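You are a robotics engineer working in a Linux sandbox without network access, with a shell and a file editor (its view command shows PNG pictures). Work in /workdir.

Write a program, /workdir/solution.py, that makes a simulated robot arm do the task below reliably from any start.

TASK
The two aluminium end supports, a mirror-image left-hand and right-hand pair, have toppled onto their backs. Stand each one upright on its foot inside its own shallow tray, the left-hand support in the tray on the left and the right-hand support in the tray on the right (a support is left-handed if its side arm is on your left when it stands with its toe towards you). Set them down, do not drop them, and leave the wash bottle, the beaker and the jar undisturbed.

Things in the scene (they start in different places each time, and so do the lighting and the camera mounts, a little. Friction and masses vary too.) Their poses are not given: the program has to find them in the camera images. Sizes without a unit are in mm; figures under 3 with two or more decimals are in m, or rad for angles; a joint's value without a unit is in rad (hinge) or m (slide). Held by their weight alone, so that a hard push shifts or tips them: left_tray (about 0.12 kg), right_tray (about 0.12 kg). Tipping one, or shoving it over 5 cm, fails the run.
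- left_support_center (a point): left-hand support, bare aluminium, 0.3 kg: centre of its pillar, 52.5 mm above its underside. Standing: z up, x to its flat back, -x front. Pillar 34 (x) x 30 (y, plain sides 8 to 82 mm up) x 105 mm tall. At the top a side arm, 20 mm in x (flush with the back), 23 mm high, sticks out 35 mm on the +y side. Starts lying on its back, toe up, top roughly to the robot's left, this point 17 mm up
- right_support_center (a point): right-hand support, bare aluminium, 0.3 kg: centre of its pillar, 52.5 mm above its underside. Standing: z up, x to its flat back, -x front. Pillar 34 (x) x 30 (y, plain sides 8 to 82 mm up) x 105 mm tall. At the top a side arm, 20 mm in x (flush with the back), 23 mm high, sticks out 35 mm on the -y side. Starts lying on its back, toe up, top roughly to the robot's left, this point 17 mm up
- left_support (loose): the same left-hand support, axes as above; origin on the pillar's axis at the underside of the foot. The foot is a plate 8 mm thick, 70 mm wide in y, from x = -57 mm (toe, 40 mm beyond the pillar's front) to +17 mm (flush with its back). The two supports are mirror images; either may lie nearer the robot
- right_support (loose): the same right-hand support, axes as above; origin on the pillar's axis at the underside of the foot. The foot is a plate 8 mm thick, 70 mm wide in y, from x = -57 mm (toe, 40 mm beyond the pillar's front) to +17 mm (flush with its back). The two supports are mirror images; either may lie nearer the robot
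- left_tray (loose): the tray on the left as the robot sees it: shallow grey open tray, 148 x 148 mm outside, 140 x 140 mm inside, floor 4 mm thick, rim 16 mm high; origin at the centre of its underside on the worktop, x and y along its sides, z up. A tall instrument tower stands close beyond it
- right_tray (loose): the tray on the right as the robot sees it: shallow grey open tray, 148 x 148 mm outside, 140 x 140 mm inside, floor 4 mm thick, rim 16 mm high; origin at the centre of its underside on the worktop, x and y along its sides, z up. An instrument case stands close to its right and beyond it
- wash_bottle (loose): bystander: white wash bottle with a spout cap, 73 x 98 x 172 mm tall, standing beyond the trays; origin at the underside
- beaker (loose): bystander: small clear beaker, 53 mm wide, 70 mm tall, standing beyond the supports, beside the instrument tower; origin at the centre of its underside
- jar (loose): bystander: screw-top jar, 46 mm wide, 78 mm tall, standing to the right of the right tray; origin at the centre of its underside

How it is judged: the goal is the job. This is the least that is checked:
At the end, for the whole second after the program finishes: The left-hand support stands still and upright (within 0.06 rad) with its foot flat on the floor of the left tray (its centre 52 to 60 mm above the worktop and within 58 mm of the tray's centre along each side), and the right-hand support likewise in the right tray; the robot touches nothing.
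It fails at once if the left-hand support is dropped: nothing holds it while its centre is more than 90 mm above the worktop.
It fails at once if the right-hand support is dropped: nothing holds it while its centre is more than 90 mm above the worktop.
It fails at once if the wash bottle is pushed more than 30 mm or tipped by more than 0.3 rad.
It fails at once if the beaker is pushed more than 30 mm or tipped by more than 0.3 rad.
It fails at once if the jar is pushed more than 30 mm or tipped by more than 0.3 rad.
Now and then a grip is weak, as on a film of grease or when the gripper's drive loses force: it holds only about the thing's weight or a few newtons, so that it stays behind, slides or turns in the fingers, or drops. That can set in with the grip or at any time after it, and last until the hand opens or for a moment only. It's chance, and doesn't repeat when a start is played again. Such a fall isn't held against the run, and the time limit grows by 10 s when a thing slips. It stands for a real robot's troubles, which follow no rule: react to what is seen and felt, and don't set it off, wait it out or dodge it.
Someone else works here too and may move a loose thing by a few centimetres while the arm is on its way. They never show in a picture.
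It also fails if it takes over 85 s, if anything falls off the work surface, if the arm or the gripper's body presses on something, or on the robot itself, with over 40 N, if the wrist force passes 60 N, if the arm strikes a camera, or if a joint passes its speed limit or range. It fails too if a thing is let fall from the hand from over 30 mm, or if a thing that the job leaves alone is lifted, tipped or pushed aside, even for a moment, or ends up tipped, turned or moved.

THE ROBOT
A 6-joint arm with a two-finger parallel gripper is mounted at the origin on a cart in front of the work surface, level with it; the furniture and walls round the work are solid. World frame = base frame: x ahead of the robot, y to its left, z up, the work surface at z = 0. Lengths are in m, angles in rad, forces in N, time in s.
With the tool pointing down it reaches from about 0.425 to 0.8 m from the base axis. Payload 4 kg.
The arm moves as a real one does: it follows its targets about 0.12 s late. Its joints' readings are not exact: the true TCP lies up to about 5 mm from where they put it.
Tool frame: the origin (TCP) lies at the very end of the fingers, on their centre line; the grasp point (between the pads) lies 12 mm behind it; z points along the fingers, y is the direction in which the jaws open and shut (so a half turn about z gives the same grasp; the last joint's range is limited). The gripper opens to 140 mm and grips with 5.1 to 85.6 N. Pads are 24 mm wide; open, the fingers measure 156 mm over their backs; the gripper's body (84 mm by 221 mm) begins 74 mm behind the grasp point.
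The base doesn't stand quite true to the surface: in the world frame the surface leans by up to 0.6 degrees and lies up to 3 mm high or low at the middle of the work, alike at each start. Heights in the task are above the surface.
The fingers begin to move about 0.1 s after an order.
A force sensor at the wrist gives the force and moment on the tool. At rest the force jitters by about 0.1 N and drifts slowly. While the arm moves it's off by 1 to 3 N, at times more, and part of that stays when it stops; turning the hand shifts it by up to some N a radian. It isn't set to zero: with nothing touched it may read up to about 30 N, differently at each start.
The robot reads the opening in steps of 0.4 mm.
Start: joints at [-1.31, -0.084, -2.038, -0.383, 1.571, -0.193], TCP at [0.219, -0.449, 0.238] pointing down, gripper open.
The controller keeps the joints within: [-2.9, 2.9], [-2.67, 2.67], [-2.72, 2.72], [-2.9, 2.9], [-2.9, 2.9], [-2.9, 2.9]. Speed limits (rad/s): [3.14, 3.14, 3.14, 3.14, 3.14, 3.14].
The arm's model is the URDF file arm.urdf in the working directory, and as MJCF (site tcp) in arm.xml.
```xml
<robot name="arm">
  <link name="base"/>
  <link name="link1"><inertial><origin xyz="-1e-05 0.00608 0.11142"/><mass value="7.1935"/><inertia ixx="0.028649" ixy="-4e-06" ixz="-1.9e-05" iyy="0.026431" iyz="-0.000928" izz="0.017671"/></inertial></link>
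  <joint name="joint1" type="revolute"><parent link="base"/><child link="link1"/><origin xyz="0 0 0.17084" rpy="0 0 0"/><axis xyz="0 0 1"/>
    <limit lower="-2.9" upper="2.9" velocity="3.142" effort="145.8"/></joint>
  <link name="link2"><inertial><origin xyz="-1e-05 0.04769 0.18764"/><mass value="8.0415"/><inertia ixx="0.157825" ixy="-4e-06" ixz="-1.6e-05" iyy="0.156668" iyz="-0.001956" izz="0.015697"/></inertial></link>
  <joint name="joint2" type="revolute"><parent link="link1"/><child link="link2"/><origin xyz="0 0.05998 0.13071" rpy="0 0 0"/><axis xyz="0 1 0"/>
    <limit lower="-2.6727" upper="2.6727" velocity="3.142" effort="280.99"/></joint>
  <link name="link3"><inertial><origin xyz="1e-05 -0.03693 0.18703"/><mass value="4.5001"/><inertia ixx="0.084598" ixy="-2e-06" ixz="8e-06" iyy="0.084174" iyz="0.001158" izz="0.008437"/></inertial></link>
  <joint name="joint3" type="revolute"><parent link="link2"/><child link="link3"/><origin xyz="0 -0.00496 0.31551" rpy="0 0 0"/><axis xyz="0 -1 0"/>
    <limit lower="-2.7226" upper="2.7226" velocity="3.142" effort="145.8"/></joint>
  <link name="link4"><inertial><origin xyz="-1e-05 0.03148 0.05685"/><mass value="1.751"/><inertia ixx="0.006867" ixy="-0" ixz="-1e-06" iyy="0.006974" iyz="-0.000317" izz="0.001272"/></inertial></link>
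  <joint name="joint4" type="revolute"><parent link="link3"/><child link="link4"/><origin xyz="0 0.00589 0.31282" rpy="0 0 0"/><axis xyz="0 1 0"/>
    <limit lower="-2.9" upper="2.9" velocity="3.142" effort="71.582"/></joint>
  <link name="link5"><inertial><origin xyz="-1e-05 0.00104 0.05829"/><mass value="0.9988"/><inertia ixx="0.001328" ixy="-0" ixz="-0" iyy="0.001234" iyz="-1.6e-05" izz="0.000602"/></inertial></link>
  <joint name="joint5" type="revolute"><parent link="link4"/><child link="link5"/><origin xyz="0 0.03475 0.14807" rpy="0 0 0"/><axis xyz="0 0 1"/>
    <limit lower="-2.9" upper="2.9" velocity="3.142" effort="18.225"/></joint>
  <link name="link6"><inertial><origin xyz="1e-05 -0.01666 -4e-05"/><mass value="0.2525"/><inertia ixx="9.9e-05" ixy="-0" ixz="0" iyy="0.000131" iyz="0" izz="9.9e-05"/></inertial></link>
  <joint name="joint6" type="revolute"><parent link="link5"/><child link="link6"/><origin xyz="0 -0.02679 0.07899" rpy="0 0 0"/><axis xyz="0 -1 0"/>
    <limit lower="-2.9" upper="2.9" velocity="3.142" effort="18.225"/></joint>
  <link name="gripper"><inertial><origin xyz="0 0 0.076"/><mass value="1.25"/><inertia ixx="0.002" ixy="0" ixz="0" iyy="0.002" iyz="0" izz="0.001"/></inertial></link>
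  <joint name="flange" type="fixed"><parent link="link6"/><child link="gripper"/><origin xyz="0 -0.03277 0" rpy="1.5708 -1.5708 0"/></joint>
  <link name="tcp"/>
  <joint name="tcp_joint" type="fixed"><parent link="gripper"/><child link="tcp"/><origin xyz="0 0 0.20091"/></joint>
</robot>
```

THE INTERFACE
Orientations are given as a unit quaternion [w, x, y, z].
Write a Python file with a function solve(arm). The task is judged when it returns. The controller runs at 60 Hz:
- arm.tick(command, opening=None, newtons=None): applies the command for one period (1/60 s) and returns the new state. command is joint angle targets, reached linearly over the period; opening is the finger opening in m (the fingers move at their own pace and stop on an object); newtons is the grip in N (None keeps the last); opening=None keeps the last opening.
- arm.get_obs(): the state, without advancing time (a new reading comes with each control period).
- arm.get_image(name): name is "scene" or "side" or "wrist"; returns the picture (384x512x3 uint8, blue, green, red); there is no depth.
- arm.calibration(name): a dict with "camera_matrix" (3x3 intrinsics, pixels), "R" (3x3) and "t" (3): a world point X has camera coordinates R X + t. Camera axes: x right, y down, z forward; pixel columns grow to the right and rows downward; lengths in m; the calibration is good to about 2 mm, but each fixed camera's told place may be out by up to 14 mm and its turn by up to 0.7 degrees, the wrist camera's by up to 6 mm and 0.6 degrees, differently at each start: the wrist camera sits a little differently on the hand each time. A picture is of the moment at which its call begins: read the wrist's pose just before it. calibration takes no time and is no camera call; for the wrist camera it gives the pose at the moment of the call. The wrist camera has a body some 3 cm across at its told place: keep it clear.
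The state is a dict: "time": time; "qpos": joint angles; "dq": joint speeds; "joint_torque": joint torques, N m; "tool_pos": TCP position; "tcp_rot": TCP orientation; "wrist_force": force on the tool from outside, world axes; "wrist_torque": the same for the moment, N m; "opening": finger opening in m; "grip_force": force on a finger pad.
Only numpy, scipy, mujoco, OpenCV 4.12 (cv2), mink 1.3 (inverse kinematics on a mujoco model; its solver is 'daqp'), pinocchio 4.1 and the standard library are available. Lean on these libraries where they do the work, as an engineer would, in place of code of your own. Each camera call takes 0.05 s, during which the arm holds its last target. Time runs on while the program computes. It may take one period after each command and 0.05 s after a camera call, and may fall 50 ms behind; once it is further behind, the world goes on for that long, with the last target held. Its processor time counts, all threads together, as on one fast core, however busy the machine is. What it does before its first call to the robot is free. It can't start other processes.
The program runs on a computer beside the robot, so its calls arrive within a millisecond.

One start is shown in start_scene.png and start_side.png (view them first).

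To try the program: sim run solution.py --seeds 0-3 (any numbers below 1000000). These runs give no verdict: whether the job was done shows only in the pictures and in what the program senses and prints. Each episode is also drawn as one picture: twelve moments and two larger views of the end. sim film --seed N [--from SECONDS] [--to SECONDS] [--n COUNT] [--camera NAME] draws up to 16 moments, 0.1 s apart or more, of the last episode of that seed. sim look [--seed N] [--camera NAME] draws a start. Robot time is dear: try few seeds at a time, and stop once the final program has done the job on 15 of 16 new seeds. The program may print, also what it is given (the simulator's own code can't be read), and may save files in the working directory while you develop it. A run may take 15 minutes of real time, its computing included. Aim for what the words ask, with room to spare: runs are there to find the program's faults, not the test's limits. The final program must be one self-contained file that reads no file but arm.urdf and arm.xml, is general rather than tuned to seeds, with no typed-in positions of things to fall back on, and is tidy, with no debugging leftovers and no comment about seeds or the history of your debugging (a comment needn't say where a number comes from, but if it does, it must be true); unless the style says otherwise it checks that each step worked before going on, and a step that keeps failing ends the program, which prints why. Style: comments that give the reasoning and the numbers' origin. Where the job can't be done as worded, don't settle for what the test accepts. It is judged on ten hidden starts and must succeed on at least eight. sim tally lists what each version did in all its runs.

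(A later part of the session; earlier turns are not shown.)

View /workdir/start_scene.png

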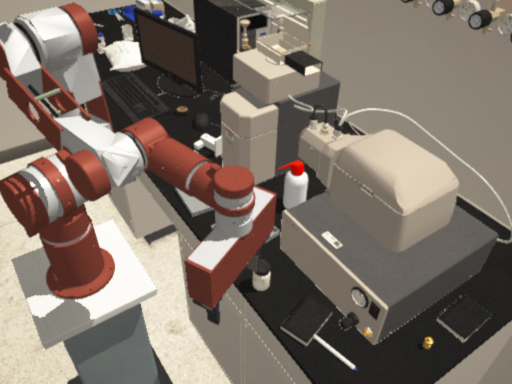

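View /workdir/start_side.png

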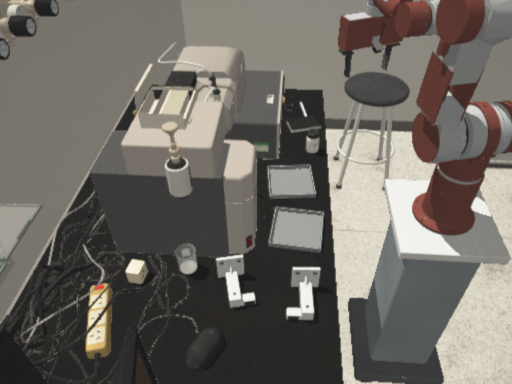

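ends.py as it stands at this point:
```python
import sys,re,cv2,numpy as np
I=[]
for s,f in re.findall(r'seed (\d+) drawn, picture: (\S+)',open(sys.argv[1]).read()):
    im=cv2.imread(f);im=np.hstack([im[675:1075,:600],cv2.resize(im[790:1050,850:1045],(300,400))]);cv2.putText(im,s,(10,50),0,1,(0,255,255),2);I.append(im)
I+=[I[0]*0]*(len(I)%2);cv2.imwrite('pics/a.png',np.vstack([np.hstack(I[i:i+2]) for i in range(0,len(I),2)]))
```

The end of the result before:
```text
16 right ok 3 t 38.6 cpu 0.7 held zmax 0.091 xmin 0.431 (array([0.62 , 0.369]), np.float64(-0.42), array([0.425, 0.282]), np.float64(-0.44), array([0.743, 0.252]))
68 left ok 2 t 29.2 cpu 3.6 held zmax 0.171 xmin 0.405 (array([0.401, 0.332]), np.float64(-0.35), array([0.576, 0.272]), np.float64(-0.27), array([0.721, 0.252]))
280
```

```bash
cd /workdir; (sim run solution.py --seeds 103; sim run solution.py --seeds 106) | tee f2; python3 ends.py f2
```

View /workdir/pics/a.png

```bash
cd /workdir; sed -n '/^# -*.vision/,/^# -*.the job/p' solution.py; awk 'length>120{print FILENAME":"FNR}' solution.py
```

```text
seed 103: ran (78.27 s, 32.52 s of it while the program computed)
  peaks (forces smoothed over 0.04 s; joint_speed as a share of its limit): {'wrist_N': 5.76, 'joint_speed': 0.76}; upsets: ['left_support was moved 18 mm at 5.7 s']
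  printed:
    Setback at 23.7 s: no grasp has room.
    Setback at 29.3 s: no grasp has room.
    Setback at 38.0 s: no grasp has room.
    Setback at 46.2 s: no grasp has room.
    Setback at 54.5 s: no grasp has room.
    Setback at 63.2 s: no grasp has room.
    Setback at 71.8 s: no grasp has room.
    Giving up: 7 setbacks, the last being that no grasp has room.
seed 103 drawn, picture: /workdir/pics/film_37_103.png
1 run
seed 106: ran (41.75 s, 2.02 s of it while the program computed)
  peaks (forces smoothed over 0.04 s; joint_speed as a share of its limit): {'wrist_N': 5.95, 'joint_speed': 0.76}
  printed:
    Both supports were seen standing in their trays.
seed 106 drawn, picture: /workdir/pics/film_38_106.png
1 run
```

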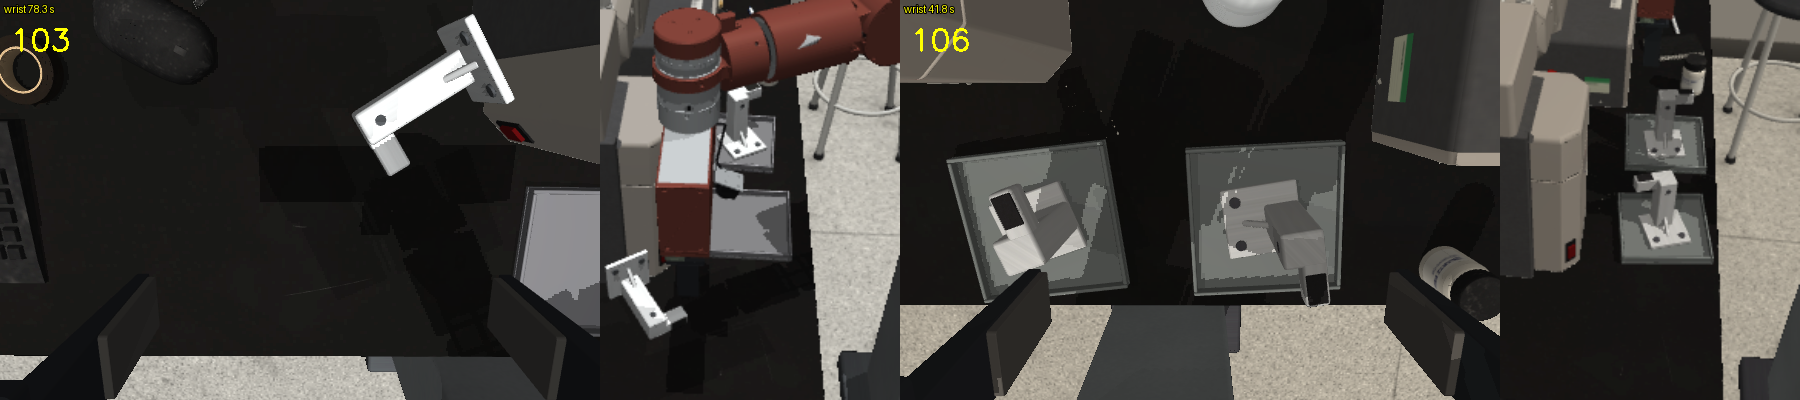

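```text
# -------------------------------------------------------------------- vision

BINS = 8      # edge directions told apart
DARK = 55     # grey level between the worktop (20 to 45) and metal or tray in shadow (70 up)
Fit = namedtuple("Fit", "merit proof pose")


class Shape:
    """Points along the edges of convex parts and of flat marks on them, and which show from where."""

    def __init__(self, parts, spacing, marks=(), bright=(), least_seen=0.35):
        self.least_seen = least_seen  # share of the edges that must be in sight for a full match
        self.planes = [np.unique(ConvexHull(p).equations.round(7), axis=0) for p in parts]
        # An edge is its two ends and its two faces' normals; opposite normals make a mark always count.
        edges = [(a, b, UP, -UP) for mark in marks for a, b in zip(mark, np.roll(mark, 1, axis=0))]
        for part, planes in zip(parts, self.planes):
            on_face = np.abs(part @ planes[:, :3].T + planes[:, 3]) < 1e-5
            for i, j in itertools.combinations(range(len(planes)), 2):
                ends = part[on_face[:, i] & on_face[:, j]]
                if len(ends) == 2:
                    edges.append((*ends, planes[i, :3], planes[j, :3]))
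        rows = []
        for a, b, *normals in edges:
            n = max(1, round(np.linalg.norm(b - a) / spacing))
            rows += [(a + (b - a) * (k + 0.5) / n, b - a, *normals) for k in range(n)]
        self.points, self.tangents, self.normal_a, self.normal_b = np.array(rows).transpose(1, 0, 2)
        # Points well inside the bright parts must not fall on the black worktop.
        self.core = np.array([(p + p.mean(0)) / 2 for p in bright]).reshape(-1, 3)

    def weights(self, eye):
        """Per point: 1 on the outline, 0.4 on a crease (often faint), 0 if hidden."""
        rays = eye - self.points
        a, b = (rays * self.normal_a).sum(1) > 0, (rays * self.normal_b).sum(1) > 0
        sharp = (self.normal_a * self.normal_b).sum(1) < 0.7
        weights = (a != b) + 0.4 * (a & b & sharp)
        for planes in self.planes:  # clip each line of sight with each part
            height = self.points @ planes[:, :3].T + planes[:, 3]
            slope = rays @ planes[:, :3].T + 1e-12
            enter = np.where(slope < 0, -height / slope, 0).max(1)
            leave = np.where(slope > 0, -height / slope, 1).min(1)
            weights[leave > enter + 1e-3] = 0
        return weights.astype(np.float32)


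class View:
    """A picture, kept as the distance to the nearest edge of each direction."""

    def __init__(self, image, matrix, camera):
        self.P = matrix @ np.linalg.inv(camera)[:3]
        self.eye, self.focal = camera[:3, 3], matrix[0, 0]
        grey = cv2.GaussianBlur(cv2.cvtColor(image, cv2.COLOR_BGR2GRAY).astype(np.float32), (0, 0), 0.7)
        self.dark = grey < DARK
        level = np.sqrt(255 * grey)  # evens out the contrast between light and shadow
        gx, gy = cv2.Sobel(level, cv2.CV_32F, 1, 0), cv2.Sobel(level, cv2.CV_32F, 0, 1)
        # Low thresholds, since metal in shadow can be nearly as grey as a lit tray.
        v, u = np.nonzero(cv2.Canny(gx.astype(np.int16), gy.astype(np.int16), 10, 24, L2gradient=True))
        direction = np.arctan2(gx[v, u], -gy[v, u]) * BINS / np.pi
        self.distance = np.empty((BINS, *grey.shape), np.float32)
        for k in range(BINS):
            alike = np.abs((direction - k + BINS / 2) % BINS - BINS / 2) < 1
            blank = np.ones(grey.shape, np.uint8)
            blank[v[alike], u[alike]] = 0
            self.distance[k] = cv2.distanceTransform(blank, cv2.DIST_L2, 3)
        self.free = np.zeros(grey.shape, np.uint8)  # the border stands for all beyond it
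        self.free[1:-1, 1:-1] = 1

    def without(self, parts, T):
        """The same view with the pixels behind the given parts left out."""
        view = copy.copy(self)
        view.free = self.free.copy()
        for part in parts:
            uvw = apply(self.P @ T, part)
            if uvw[:, 2].min() > 0.01:
                outline = cv2.convexHull(np.int32(uvw[:, :2] / uvw[:, 2:]))
                cv2.fillConvexPoly(view.free, outline, 0)
                cv2.polylines(view.free, [outline], True, 0, 5)
        return view

    def project(self, M, points):
        """Column, row, depth and flat pixel index of the points under each 3 x 4 matrix."""
        x, y, w = transform(M, points) + M[:, :, 3].T[:, :, None]
        w = np.maximum(w, 0.01)
        rows, columns = self.free.shape
        u, v = np.clip(x / w, 0, columns - 1), np.clip(y / w, 0, rows - 1)
        return u, v, w, (v + 0.5).astype(np.int32) * columns + (u + 0.5).astype(np.int32)


def transform(M, vectors):
    """The 3 x 3 part of each matrix times each vector, indexed [axis, matrix, vector]."""
    return np.ascontiguousarray(M[:, :, :3].transpose(1, 0, 2)) @ vectors.T.astype(np.float32)


def match(shape, views, poses, tolerance=0.0015, stride=1):
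    """Rate poses that lie close to one another. Returns their merit and their proof.

    Merit is the share found of the edges in sight. Proof is how much more was found than chance
    gives, so it ranks a pose in full view above one that fits a few lines and hides the rest.
    An edge counts less the further off it is, and not at all beyond the tolerance (3 to 16 pixels).
    """
    found, total, dark, cores = np.zeros((4, len(poses)))
    middle = np.linalg.inv(poses[len(poses) // 2])
    whole = 0
    for view in views:
        weights = shape.weights(apply(middle, view.eye))
        shown = np.flatnonzero(weights)[::stride]
        weights = weights[shown]
        M = (view.P @ poses).astype(np.float32)
        u, v, depth, pixel = view.project(M, shape.points[shown])
        seen = view.free.take(pixel)
        whole += weights.sum()
        if not seen.any():
            continue
        dx, dy, dw = transform(M, shape.tangents[shown])
        angle = np.arctan2(dy - v * dw, dx - u * dw)
        direction = (angle * (BINS / np.pi) + (BINS + 0.5)).astype(np.int32) % BINS
        off = view.distance.take(direction * view.free.size + pixel)
        reach = np.clip(float(tolerance * view.focal) / depth, 3, 16)
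        found += (np.maximum(0, 1 - off / reach) * seen) @ weights
        total += seen @ weights
        pixel = view.project(M, shape.core[::stride])[3]
        seen = view.free.take(pixel)
        dark += (view.dark.take(pixel) & seen).sum(1)
        cores += seen.sum(1)
    found -= 0.5 * total * dark / np.maximum(cores, 1)
    chance = 0.25 + 15 * tolerance  # a wider tolerance catches more stray edges
    return found / np.maximum(total, shape.least_seen * whole), (found - chance * total) / whole


def refine(shape, views, T, spread, axes=np.eye(3), rounds=8):
    """Cross-entropy search round T, whose six doubts are in spread. Returns a Fit."""
    spread = np.array(spread, float)
    mean, root = np.zeros(6), np.diag(1.0 * (spread > 0))
    for k in range(rounds):
        steps = mean + RNG.standard_normal((120, 6)) @ root.T
        steps[60] = mean
        tolerance = max(0.0015, 2.5 * spread[:3].max() * 0.7 ** k)
        merit = match(shape, views, nudged(T, steps * spread, axes), tolerance)[0]
        merit -= 0.002 * (steps ** 2).sum(1)  # where the pictures say nothing, stay at T
        best = steps[np.argsort(-merit)[:15]]
        scatter = (best - mean).T @ (best - mean) / len(best)
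        mean, root = best.mean(0), np.linalg.cholesky(0.8 * scatter + 0.1 * root @ root.T + 1e-9 * np.eye(6))
    T = nudged(T, mean[None] * spread, axes)
    return Fit(*np.ravel(match(shape, views, T)), T[0])


def search(shape, views, batches, spread, keep=3, axes=np.eye(3)):
    """Rate batches of trial poses roughly, refine the best distinct ones; best first."""
    trials = []
    for poses in batches:
        proof = match(shape, views, poses, tolerance=0.010, stride=3)[1]
        trials += [(proof[i], poses[i]) for i in np.argsort(-proof)[:5]]
    picks = []
    for _, T in sorted(trials, key=lambda trial: -trial[0]):
        if all(d > 0.012 or a > 0.3 for d, a in (difference(T, other) for other in picks)):
            picks.append(T)
            if len(picks) == keep:
                break
    return sorted((refine(shape, views, T, spread, axes) for T in picks), key=lambda fit: -fit.proof)


def scattered(rests, x_range, y_range, yaws):
    """Trial poses 10 mm apart, in batches small enough to show the same edges."""
    xs, ys = np.arange(*x_range, 0.01), np.arange(*y_range, 0.01)
    for strip in np.array_split(ys, len(ys) // 20 + 1):
        shifts = grid(xs, strip)[:, :3]
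        for rest, yaw in itertools.product(rests, yaws):
            poses = np.tile(pose(rest[2, 3] * UP, turn("z", yaw) @ rest[:3, :3]), (len(shifts), 1, 1))
            poses[:, :3, 3] += shifts
            yield poses


def around(T, reach=0.06):
    """Trial poses for a thing that someone may have moved by a few centimetres."""
    x, y = T[:2, 3]
    return scattered([T], (x - reach, x + reach), (y - reach, y + reach), span(0.45, 0.15))


def fallen(hand, point, reach):
    """Trial poses for a support that fell near the point: on any face, flat or with an edge on a rim."""
    leaning = [pose((rest[2, 3] + 0.008) * UP, turn(axis, angle) @ rest[:3, :3])
               for rest in RESTS[hand] for axis in "xy" for angle in (-0.17, 0.17)]
    x, y = point[:2]
    return scattered(RESTS[hand] + leaning, (x - reach, x + reach), (y - reach, y + reach),
                     np.radians(np.arange(0, 360, 15)))


FLAT = (0.005, 0.005, 0.002, 0, 0, 0.07)          # doubts for a thing resting on a known face
LOOSE = (0.005, 0.005, 0.005, 0.1, 0.1, 0.1)      # and for one that may lean on something
SUPPORT_SHAPES = {hand: Shape(parts, 0.006, support_marks(ARM_SIDE[hand]), bright=parts[:2])
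                  for hand, parts in SUPPORT_PARTS.items()}
TRAY_OUTSIDE = [box((-74, 74), (-74, 74), (0, 16))]
TRAY_SHAPE = Shape(TRAY_OUTSIDE, 0.008, bright=TRAY_OUTSIDE, least_seen=0.25)
# The open hand's pads; their thickness and length are read from the wrist picture.
PAD_SHAPE = Shape([box((-12, 12), (70 * s, 73 * s), (-50, 0)) for s in (1, -1)], 0.002)

SEEN = 0.45   # least match believed; a right fit gives about 0.6 to 0.9
SURE = 0.62   # least match for taking a quite new pose from a single picture

# Each bystander's shape, the fixed camera that sees it, and the part of the bench (x range, y range)
# in which to look for it. Sizes are the task's; the bottle's shoulder and cap were fitted to pictures.
BOTTLE_PARTS = [np.vstack([post(36, 0, 110), circle((0, 0, 130), UP, 20)]), post(17, 130, 168)]
BYSTANDERS = {"wash bottle": (Shape(BOTTLE_PARTS, 0.004), "scene", (0.56, 0.76), (-0.20, 0.03)),
              "beaker": (Shape([post(26, 0, 70)], 0.004), "side", (0.65, 0.82), (0.22, 0.42)),
              "jar": (Shape([post(23, 0, 78)], 0.004), "scene", (0.34, 0.49), (-0.42, -0.22))}


# ----------------------------------------------------------- clearance model

# The model files hold no shapes, so these were sized by drawing them over the pictures.
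ARM_PARTS = {
    "base": [cylinder((0, 0, 0), (0, 0, 171), 70), box((-150, 150), (-150, 150), (-30, 0))],
    "link1": [cylinder((0, 0, 0), (0, 0, 100), 70), cylinder((0, -75, 131), (0, 60, 131), 70)],
    "link2": [cylinder((0, 0, 0), (0, 125, 0), 70), cylinder((0, 60, 0), (0, 60, 316), 55)],
    "link3": [cylinder((0, -50, 0), (0, -45, 313), 50), cylinder((0, -100, 313), (0, 0, 313), 47)],
    "link4": [cylinder((0, 0, 0), (0, 75, 0), 45), cylinder((0, 35, 0), (0, 35, 200), 42)],
    "link5": [cylinder((0, 50, 79), (0, -85, 79), 40)],
    "gripper": [box((-42, 42), (-111, 111), (15, 115)), box((60, 102), (-28, 12), (0, 42))],  # and camera
}
# The bench's fixtures, which stand alike at every start, boxed in from the three cameras' pictures.
CASE = box((505, 950), (-610, -220), (0, 152))
FURNITURE = [np.vstack([box((557, 660), (70, 190), (0, 280)),
                        box((580, 660), (45, 217), (0, 280))]),   # tower: front, with cut corners
             box((615, 1000), (45, 225), (0, 280)),               # tower: body
             box((632, 900), (45, 245), (275, 470)),              # tower: top
             box((672, 745), (240, 315), (280, 480)),             # cup on the tower's side
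             CASE,                                                # instrument case
             box((620, 950), (-540, -220), (0, 340)),             # its hood
             box((380, 640), (575, 1050), (0, 30)),               # keyboard and roll of tape
             np.vstack([box((675, 740), (535,), (0, 360)),
                        box((560, 680), (1050,), (0, 360))])]     # monitor
MOUSE = [np.vstack([box((598, 690), (432, 550), (0, 15)), box((613, 675), (452, 530), (40,))])]
# The bystanders' bodies, widened by 20 mm for a fixed camera's error, and the spout's 62 mm reach plus 8.
KEEP_OUT = {"wash bottle": [post(56, 0, 172), post(70, 150, 175)], "beaker": [post(46, 0, 70)], "jar": [post(43, 0, 78)]}
TOWER_END_Y = 0.22                                      # to the left of this the worktop widens
FREE_X, FREE_Y = (0.34, 0.68), (-0.24, 0.54)            # the open strip of the worktop
GAP = 0.012        # kept from everything: twice the arm's own 5 mm error, and a little
NEAR_GAP = 0.003   # kept by the hand from things it has just measured from close by
AMPLE = 0.020      # more room than this beyond the gap is not worth seeking
JOINT_LIMITS = np.array([2.9, 2.67, 2.72, 2.9, 2.9, 2.9]) - 0.06
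TRAYS = ("left tray", "right tray")
LOW_THINGS = ("worktop", "mouse", "beaker", *TRAYS, "left", "right")


class Cell:
    """The arm's kinematics, where things are believed to be, and the room between them."""

    def __init__(self):
        self.arm = mink.Configuration(mujoco.MjModel.from_xml_path("arm.xml"))
        self.task = mink.FrameTask("tcp", "site", position_cost=1.0, orientation_cost=0.3, lm_damping=0.01)
        self.where = {"worktop": pose(), "mouse": pose()}  # things are added as they are found
        self.held = None                                   # (which support, its pose in the tool frame)

        loose = {"worktop": [box((330, 1100), (-700, 1500), (-300, 0))], "mouse": MOUSE, **SUPPORT_PARTS,
                 **dict.fromkeys(TRAYS, TRAY_PARTS), **KEEP_OUT}
        spec = mujoco.MjSpec.from_file("arm.xml")
        for name in ("base", "furniture", *loose):
            spec.worldbody.add_body(name=name, mocap=name in loose)
        fingers = {"finger a": 1, "finger b": -1}
        for name, side in fingers.items():
            body = spec.body("gripper").add_body(name=name, pos=spec.site("tcp").pos)
            body.add_joint(type=mujoco.mjtJoint.mjJNT_SLIDE, axis=(0, side, 0))
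        solids = {**ARM_PARTS, "furniture": FURNITURE, **loose,
                  **{name: [finger_part(side)] for name, side in fingers.items()}}
        for name, parts in solids.items():
            for i, part in enumerate(parts):
                spec.add_mesh(name=f"{name} {i}", uservert=part.ravel())
                spec.body(name).add_geom(type=mujoco.mjtGeom.mjGEOM_MESH, meshname=f"{name} {i}")
        self.model = spec.compile()
        self.data = mujoco.MjData(self.model)
        self.mocap = {name: self.model.body(name).mocapid[0] for name in loose}
        self.owner = [self.model.body(b).name for b in self.model.geom_bodyid]
        self.chain = {**{name: i for i, name in enumerate(ARM_PARTS)}, **dict.fromkeys(fingers, 6)}
        self.pair_cache = {}

    @contextmanager
    def holding(self, held):
        """Suppose, for planning, that the hand holds this."""
        real, self.held = self.held, held
        yield
        self.held = real

    def tool_at(self, q):
        self.arm.update(q)
        return self.arm.get_transform_frame_to_world("tcp", "site").as_matrix()

    def joints_for(self, tool, guess=None):
        """Joint angles for a tool pose, elbow and wrist bent as at the start; None if there are none."""
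        fresh = guess is None
        if fresh:
            swing = np.arctan2(*backed_off(tool, 0.26)[1::-1, 3]) - 0.2  # towards the wrist
            guess = np.array([swing, 0.2, -1.9, -0.5, 1.57, swing - np.arctan2(tool[0, 1], -tool[1, 1])])
        self.arm.update(guess)
        self.task.set_target(mink.SE3.from_matrix(tool))
        for _ in range(15):
            step = mink.solve_ik(self.arm, [self.task], 1.0, "daqp", damping=1e-6, limits=[])
            size = np.abs(step).max()
            self.arm.integrate_inplace(step, 0.5 / max(size, 0.5))
            if size < 2e-3:
                q = (self.arm.q + np.pi) % (2 * np.pi) - np.pi if fresh else self.arm.q
                usable = (np.abs(q) < JOINT_LIMITS).all() and q[2] < -0.25 and np.sin(q[4]) > 0.25
                return q if usable else None
        return None

    def pairs(self, near, touching):
        """Rows of geom, geom, and the gap to keep between them."""
        held = self.held and self.held[0]
        key = held, near, touching
        if key not in self.pair_cache:
            chain, rows = {**self.chain, held: 6}, []
            for (i, a), (j, b) in itertools.permutations(enumerate(self.owner), 2):
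                # Neighbouring links are kept off each other by the joint limits.
                if chain.get(a, 0) - chain.get(b, 0) >= 2 and not (a == held and b in touching):
                    rows.append((i, j, NEAR_GAP if near and chain[a] == 6 and b in LOW_THINGS else GAP))
            self.pair_cache[key] = [np.array(column) for column in zip(*rows)]
        return self.pair_cache[key]

    def room(self, q, opening, near=False, touching=()):
        """Least distance to spare beyond the gaps, up to AMPLE; negative if too close."""
        if q is None:
            return -np.inf
        model, data, where = self.model, self.data, dict(self.where)
        if self.held:
            where[self.held[0]] = self.tool_at(q) @ self.held[1]
        for name, i in self.mocap.items():
            T = where[name] if name in where else pose(-5 * UP)
            data.mocap_pos[i] = T[:3, 3]
            mujoco.mju_mat2Quat(data.mocap_quat[i], T[:3, :3].ravel())
        data.qpos[:] = *q, opening / 2, opening / 2
        mujoco.mj_kinematics(model, data)
        # Bounding boxes first, exact distances only for the pairs that may matter.
        axes = data.geom_xmat.reshape(-1, 3, 3)
        middle = data.geom_xpos + np.einsum("gij,gj->gi", axes, model.geom_aabb[:, :3])
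        half = np.einsum("gij,gj->gi", np.abs(axes), model.geom_aabb[:, 3:])
        a, b, gap = self.pairs(near, touching)
        close = (np.abs(middle[a] - middle[b]) - half[a] - half[b]).max(1) < gap + AMPLE
        return min([AMPLE] + [self.distance(i, j) - g for i, j, g in zip(a[close], b[close], gap[close])])

    def distance(self, i, j):
        distance = mujoco.mj_geomDistance(self.model, self.data, i, j, 0.1, None)
        if distance != 0:
            return distance
        # MuJoCo at times answers exactly 0 for solids well apart. Their distance is then found as
        # the shortest weighted mean of the differences between their corners.
        spans = (self.corners(i)[:, None] - self.corners(j)).reshape(-1, 3)
        return nnls(np.vstack([spans.T, np.full(len(spans), 100)]), [0, 0, 0, 100])[1]

    def corners(self, geom):
        mesh = self.model.mesh(self.model.geom_dataid[geom])
        points = self.model.mesh_vert[mesh.vertadr[0]:][:mesh.vertnum[0]]
        return points @ self.data.geom_xmat[geom].reshape(3, 3).T + self.data.geom_xpos[geom]

    def path(self, q0, q1, corners=(), is_clear=lambda q: True):
        """Joint path taking the TCP straight through the corners; None if it is blocked.

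        A corner is (x, y, z, s): the hand is turned there as at share s of a plain joint move.
        """
        points = np.array([(*self.tool_at(q0)[:3, 3], 0), *corners, (*self.tool_at(q1)[:3, 3], 1)])
        samples = []
        for a, b in zip(points, points[1:]):  # a sample for each 12 mm or 0.1 rad
            n = max(np.linalg.norm(b[:3] - a[:3]) / 0.012, (b[3] - a[3]) * np.abs(q1 - q0).max() / 0.1)
            samples += list(np.linspace(a, b, int(n) + 2)[1:])
        path = np.tile(q0, (len(samples) + 1, 1))
        for i in RNG.permutation(len(samples)):  # in no order, to fail early
            guess = q0 + (q1 - q0) * samples[i][3]
            q = self.joints_for(pose(samples[i][:3], self.tool_at(guess)[:3, :3]), guess)
            if q is None or not is_clear(q):
                return None
            path[i + 1] = q
        return path if np.abs(np.diff(path, axis=0)).max() < 0.4 else None

    def route(self, q0, q1, opening, rises=(0, 0.015, 0.03, 0.045, 0.06, 0.08, 0.11, 0.15, 0.2)):
        """The lowest clear path, straight or along a lane in front of the tower; None if there is none."""
        least = min(0, self.room(q0, opening), self.room(q1, opening)) - 0.001
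        (x0, y0, z0), (x1, y1, z1) = self.tool_at(q0)[:3, 3], self.tool_at(q1)[:3, 3]
        lanes = [[], [(x0, y0, 1)]]
        if min(y0, y1) < TOWER_END_Y:
            for turned, beyond, x in itertools.product((None, 1, 0), (0.01, 0.07, 0.13), (0.46, 0.43, 0.41)):
                ends = [(x, np.clip(y, 0, TOWER_END_Y + beyond)) for y in (y0, y1)]
                run = np.cumsum(np.linalg.norm(np.diff([(x0, y0), *ends, (x1, y1)], axis=0), axis=1) + 1e-6)
                # The hand makes its turn evenly along the way, or else before the lane or after it.
                shares = run / run[-1] if turned is None else (turned, turned)
                lanes.append([(*end, s) for end, s in zip(ends, shares)])
        heights = [max(z0, z1) + rise for rise in rises]
        if abs(z0 - z1) > 0.1:
            heights[1:1] = (z0 + z1) / 2, min(z0, z1)  # under the tower's overhangs
        for z, lane, overhead in itertools.product(heights, lanes, ([], [(x1, y1, 1)])):
            corners = [(x, y, z, s) for x, y, s in [(x0, y0, 0), *lane, *overhead]]
            path = self.path(q0, q1, corners, lambda q: self.room(q, opening) >= least)
            if path is not None:
                return path
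        return None


# -------------------------------------------------------------------- motion

RATE = 60
OPEN = 0.14
GRIP_NEWTONS = 60   # twenty times the weight, so that the support cannot swing between the pads
WEAK_NEWTONS = 48   # a sound grip reads within 1 N of what was ordered
LAG_TICKS = 8       # the arm runs 0.12 s behind its targets


class Robot:
    """Smooth, watched motion, the gripper and the cameras."""

    def __init__(self, arm, cell):
        self.arm, self.cell = arm, cell
        self.state = arm.get_obs()
        self.q = np.array(self.state["qpos"])
        self.gripped = 0.0  # opening at the last grip
        self.matrix, camera = self.calibration("wrist")
        self.mount = np.linalg.inv(self.tool) @ camera

    @property
    def tool(self):
        R = Rotation.from_quat(self.state["tcp_rot"], scalar_first=True).as_matrix()
        return pose(self.state["tool_pos"], R)

    @property
    def opening(self):
        return self.state["opening"]

    @property
    def is_empty(self):
        return self.opening < self.gripped - 0.008

    @property
    def is_weak(self):
        return self.state["grip_force"] < WEAK_NEWTONS

    def tick(self, q, opening=None):
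        self.q = q
        self.state = self.arm.tick(q, opening, GRIP_NEWTONS)
        return np.array(self.state["wrist_force"])

    def follow(self, path, speed, rate=1.5, newtons=20, mind_grip=False):
        """Run a path within speed (m/s) and rate (rad/s). Returns True if a touch cut it short."""
        points = np.array([self.cell.tool_at(q)[:3, 3] for q in path])
        seconds = np.maximum(np.linalg.norm(np.diff(points, axis=0), axis=1) / speed,
                             np.abs(np.diff(path, axis=0)).max(1) / rate)
        times = np.append(0, np.cumsum(seconds + 1e-6))
        window = np.hanning(int(np.clip(100 * speed, 10, 28)))  # rounds off starts, stops and corners
        clock = np.arange(-len(window), times[-1] * RATE + len(window) + LAG_TICKS + 3) / RATE
        targets = np.column_stack([np.convolve(np.interp(clock, times, joint), window / window.sum(), "valid")
                                   for joint in path.T])
        zero = np.mean([self.tick(self.q) for _ in range(3)], axis=0)  # the sensor has no fixed zero
        force = np.zeros(3)
        for i, q in enumerate(targets):
            force += 0.5 * (self.tick(q) - zero - force)
            if np.linalg.norm(force) > newtons:
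                for back in targets[max(0, i - LAG_TICKS):i][::-1]:  # to where the arm was at the touch
                    self.tick(back)
                for _ in range(LAG_TICKS):
                    self.tick(self.q)
                return True
            if self.cell.held and (self.is_empty or mind_grip and self.is_weak):
                for k in i + np.cumsum(np.append(np.linspace(1, 0, 12), np.zeros(LAG_TICKS))):  # brake along the path
                    self.tick(np.array([np.interp(k, np.arange(len(targets)), joint) for joint in targets.T]))
                if self.is_empty:
                    raise Setback("the support slipped out of the fingers")
                raise WeakGrip("the grip went weak")
        return False

    def travel(self, q, path=None, mind_grip=False):
        """Go to q by a clear route, more gently with a support in the hand."""
        if path is None and q is not None:
            path = self.cell.route(self.q, q, self.opening)
        if path is None:
            raise Setback("no clear route")
        speed, rate = (0.55, 2.4) if not self.cell.held else (0.1, 0.8) if self.is_weak else (0.25, 1.6)
        if self.follow(path, speed, rate, mind_grip=mind_grip):
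            raise Setback("the arm met something on its way")

    def slide(self, tool, speed, **guards):
        """A short straight move. Returns True if a touch cut it short."""
        q = self.cell.joints_for(tool, self.q)
        path = None if q is None else self.cell.path(self.q, q)
        if path is None:
            raise Setback("a straight move is out of reach")
        return self.follow(path, speed, **guards)

    def jaws(self, opening):
        """Move the fingers and wait until they have arrived or stand still."""
        readings = []
        for _ in range(2 * RATE):
            self.tick(self.q, opening)
            readings.append(self.opening)
            if abs(self.opening - opening) < 0.002 or (len(readings) > 15 and np.ptp(readings[-7:]) < 0.0005):
                break

    def calibration(self, name):
        told = self.arm.calibration(name)
        return np.array(told["camera_matrix"]), np.linalg.inv(pose(told["t"], told["R"]))

    def fixed_view(self, name):
        return View(self.arm.get_image(name), *self.calibration(name))

    def correct_mount(self):
        """The pads' place in the tool frame is known, so where they appear gives the mount's error."""
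        view = View(self.arm.get_image("wrist"), self.matrix, self.mount)
        fits = [refine(PAD_SHAPE, [view], pose(), (0.003, 0.003, 0.003, 0, 0, 0.005), rounds=12) for _ in range(3)]
        merit, _, error = max(fits, key=lambda fit: fit.merit)
        if merit > SEEN:
            self.mount = np.linalg.inv(error) @ self.mount
        else:
            print("The pads were not recognised; using the wrist camera's told mount.")

    def look(self):
        self.state = self.arm.get_obs()
        view = View(self.arm.get_image("wrist"), self.matrix, self.tool @ self.mount)
        view.free[322:] = 0  # the gripper's body fills the bottom of the picture
        return view.without([finger_part(s) + (0, s * self.opening / 2, 0) for s in (1, -1)], self.tool)


# ------------------------------------------------------------------- the job
solution.py:390
```

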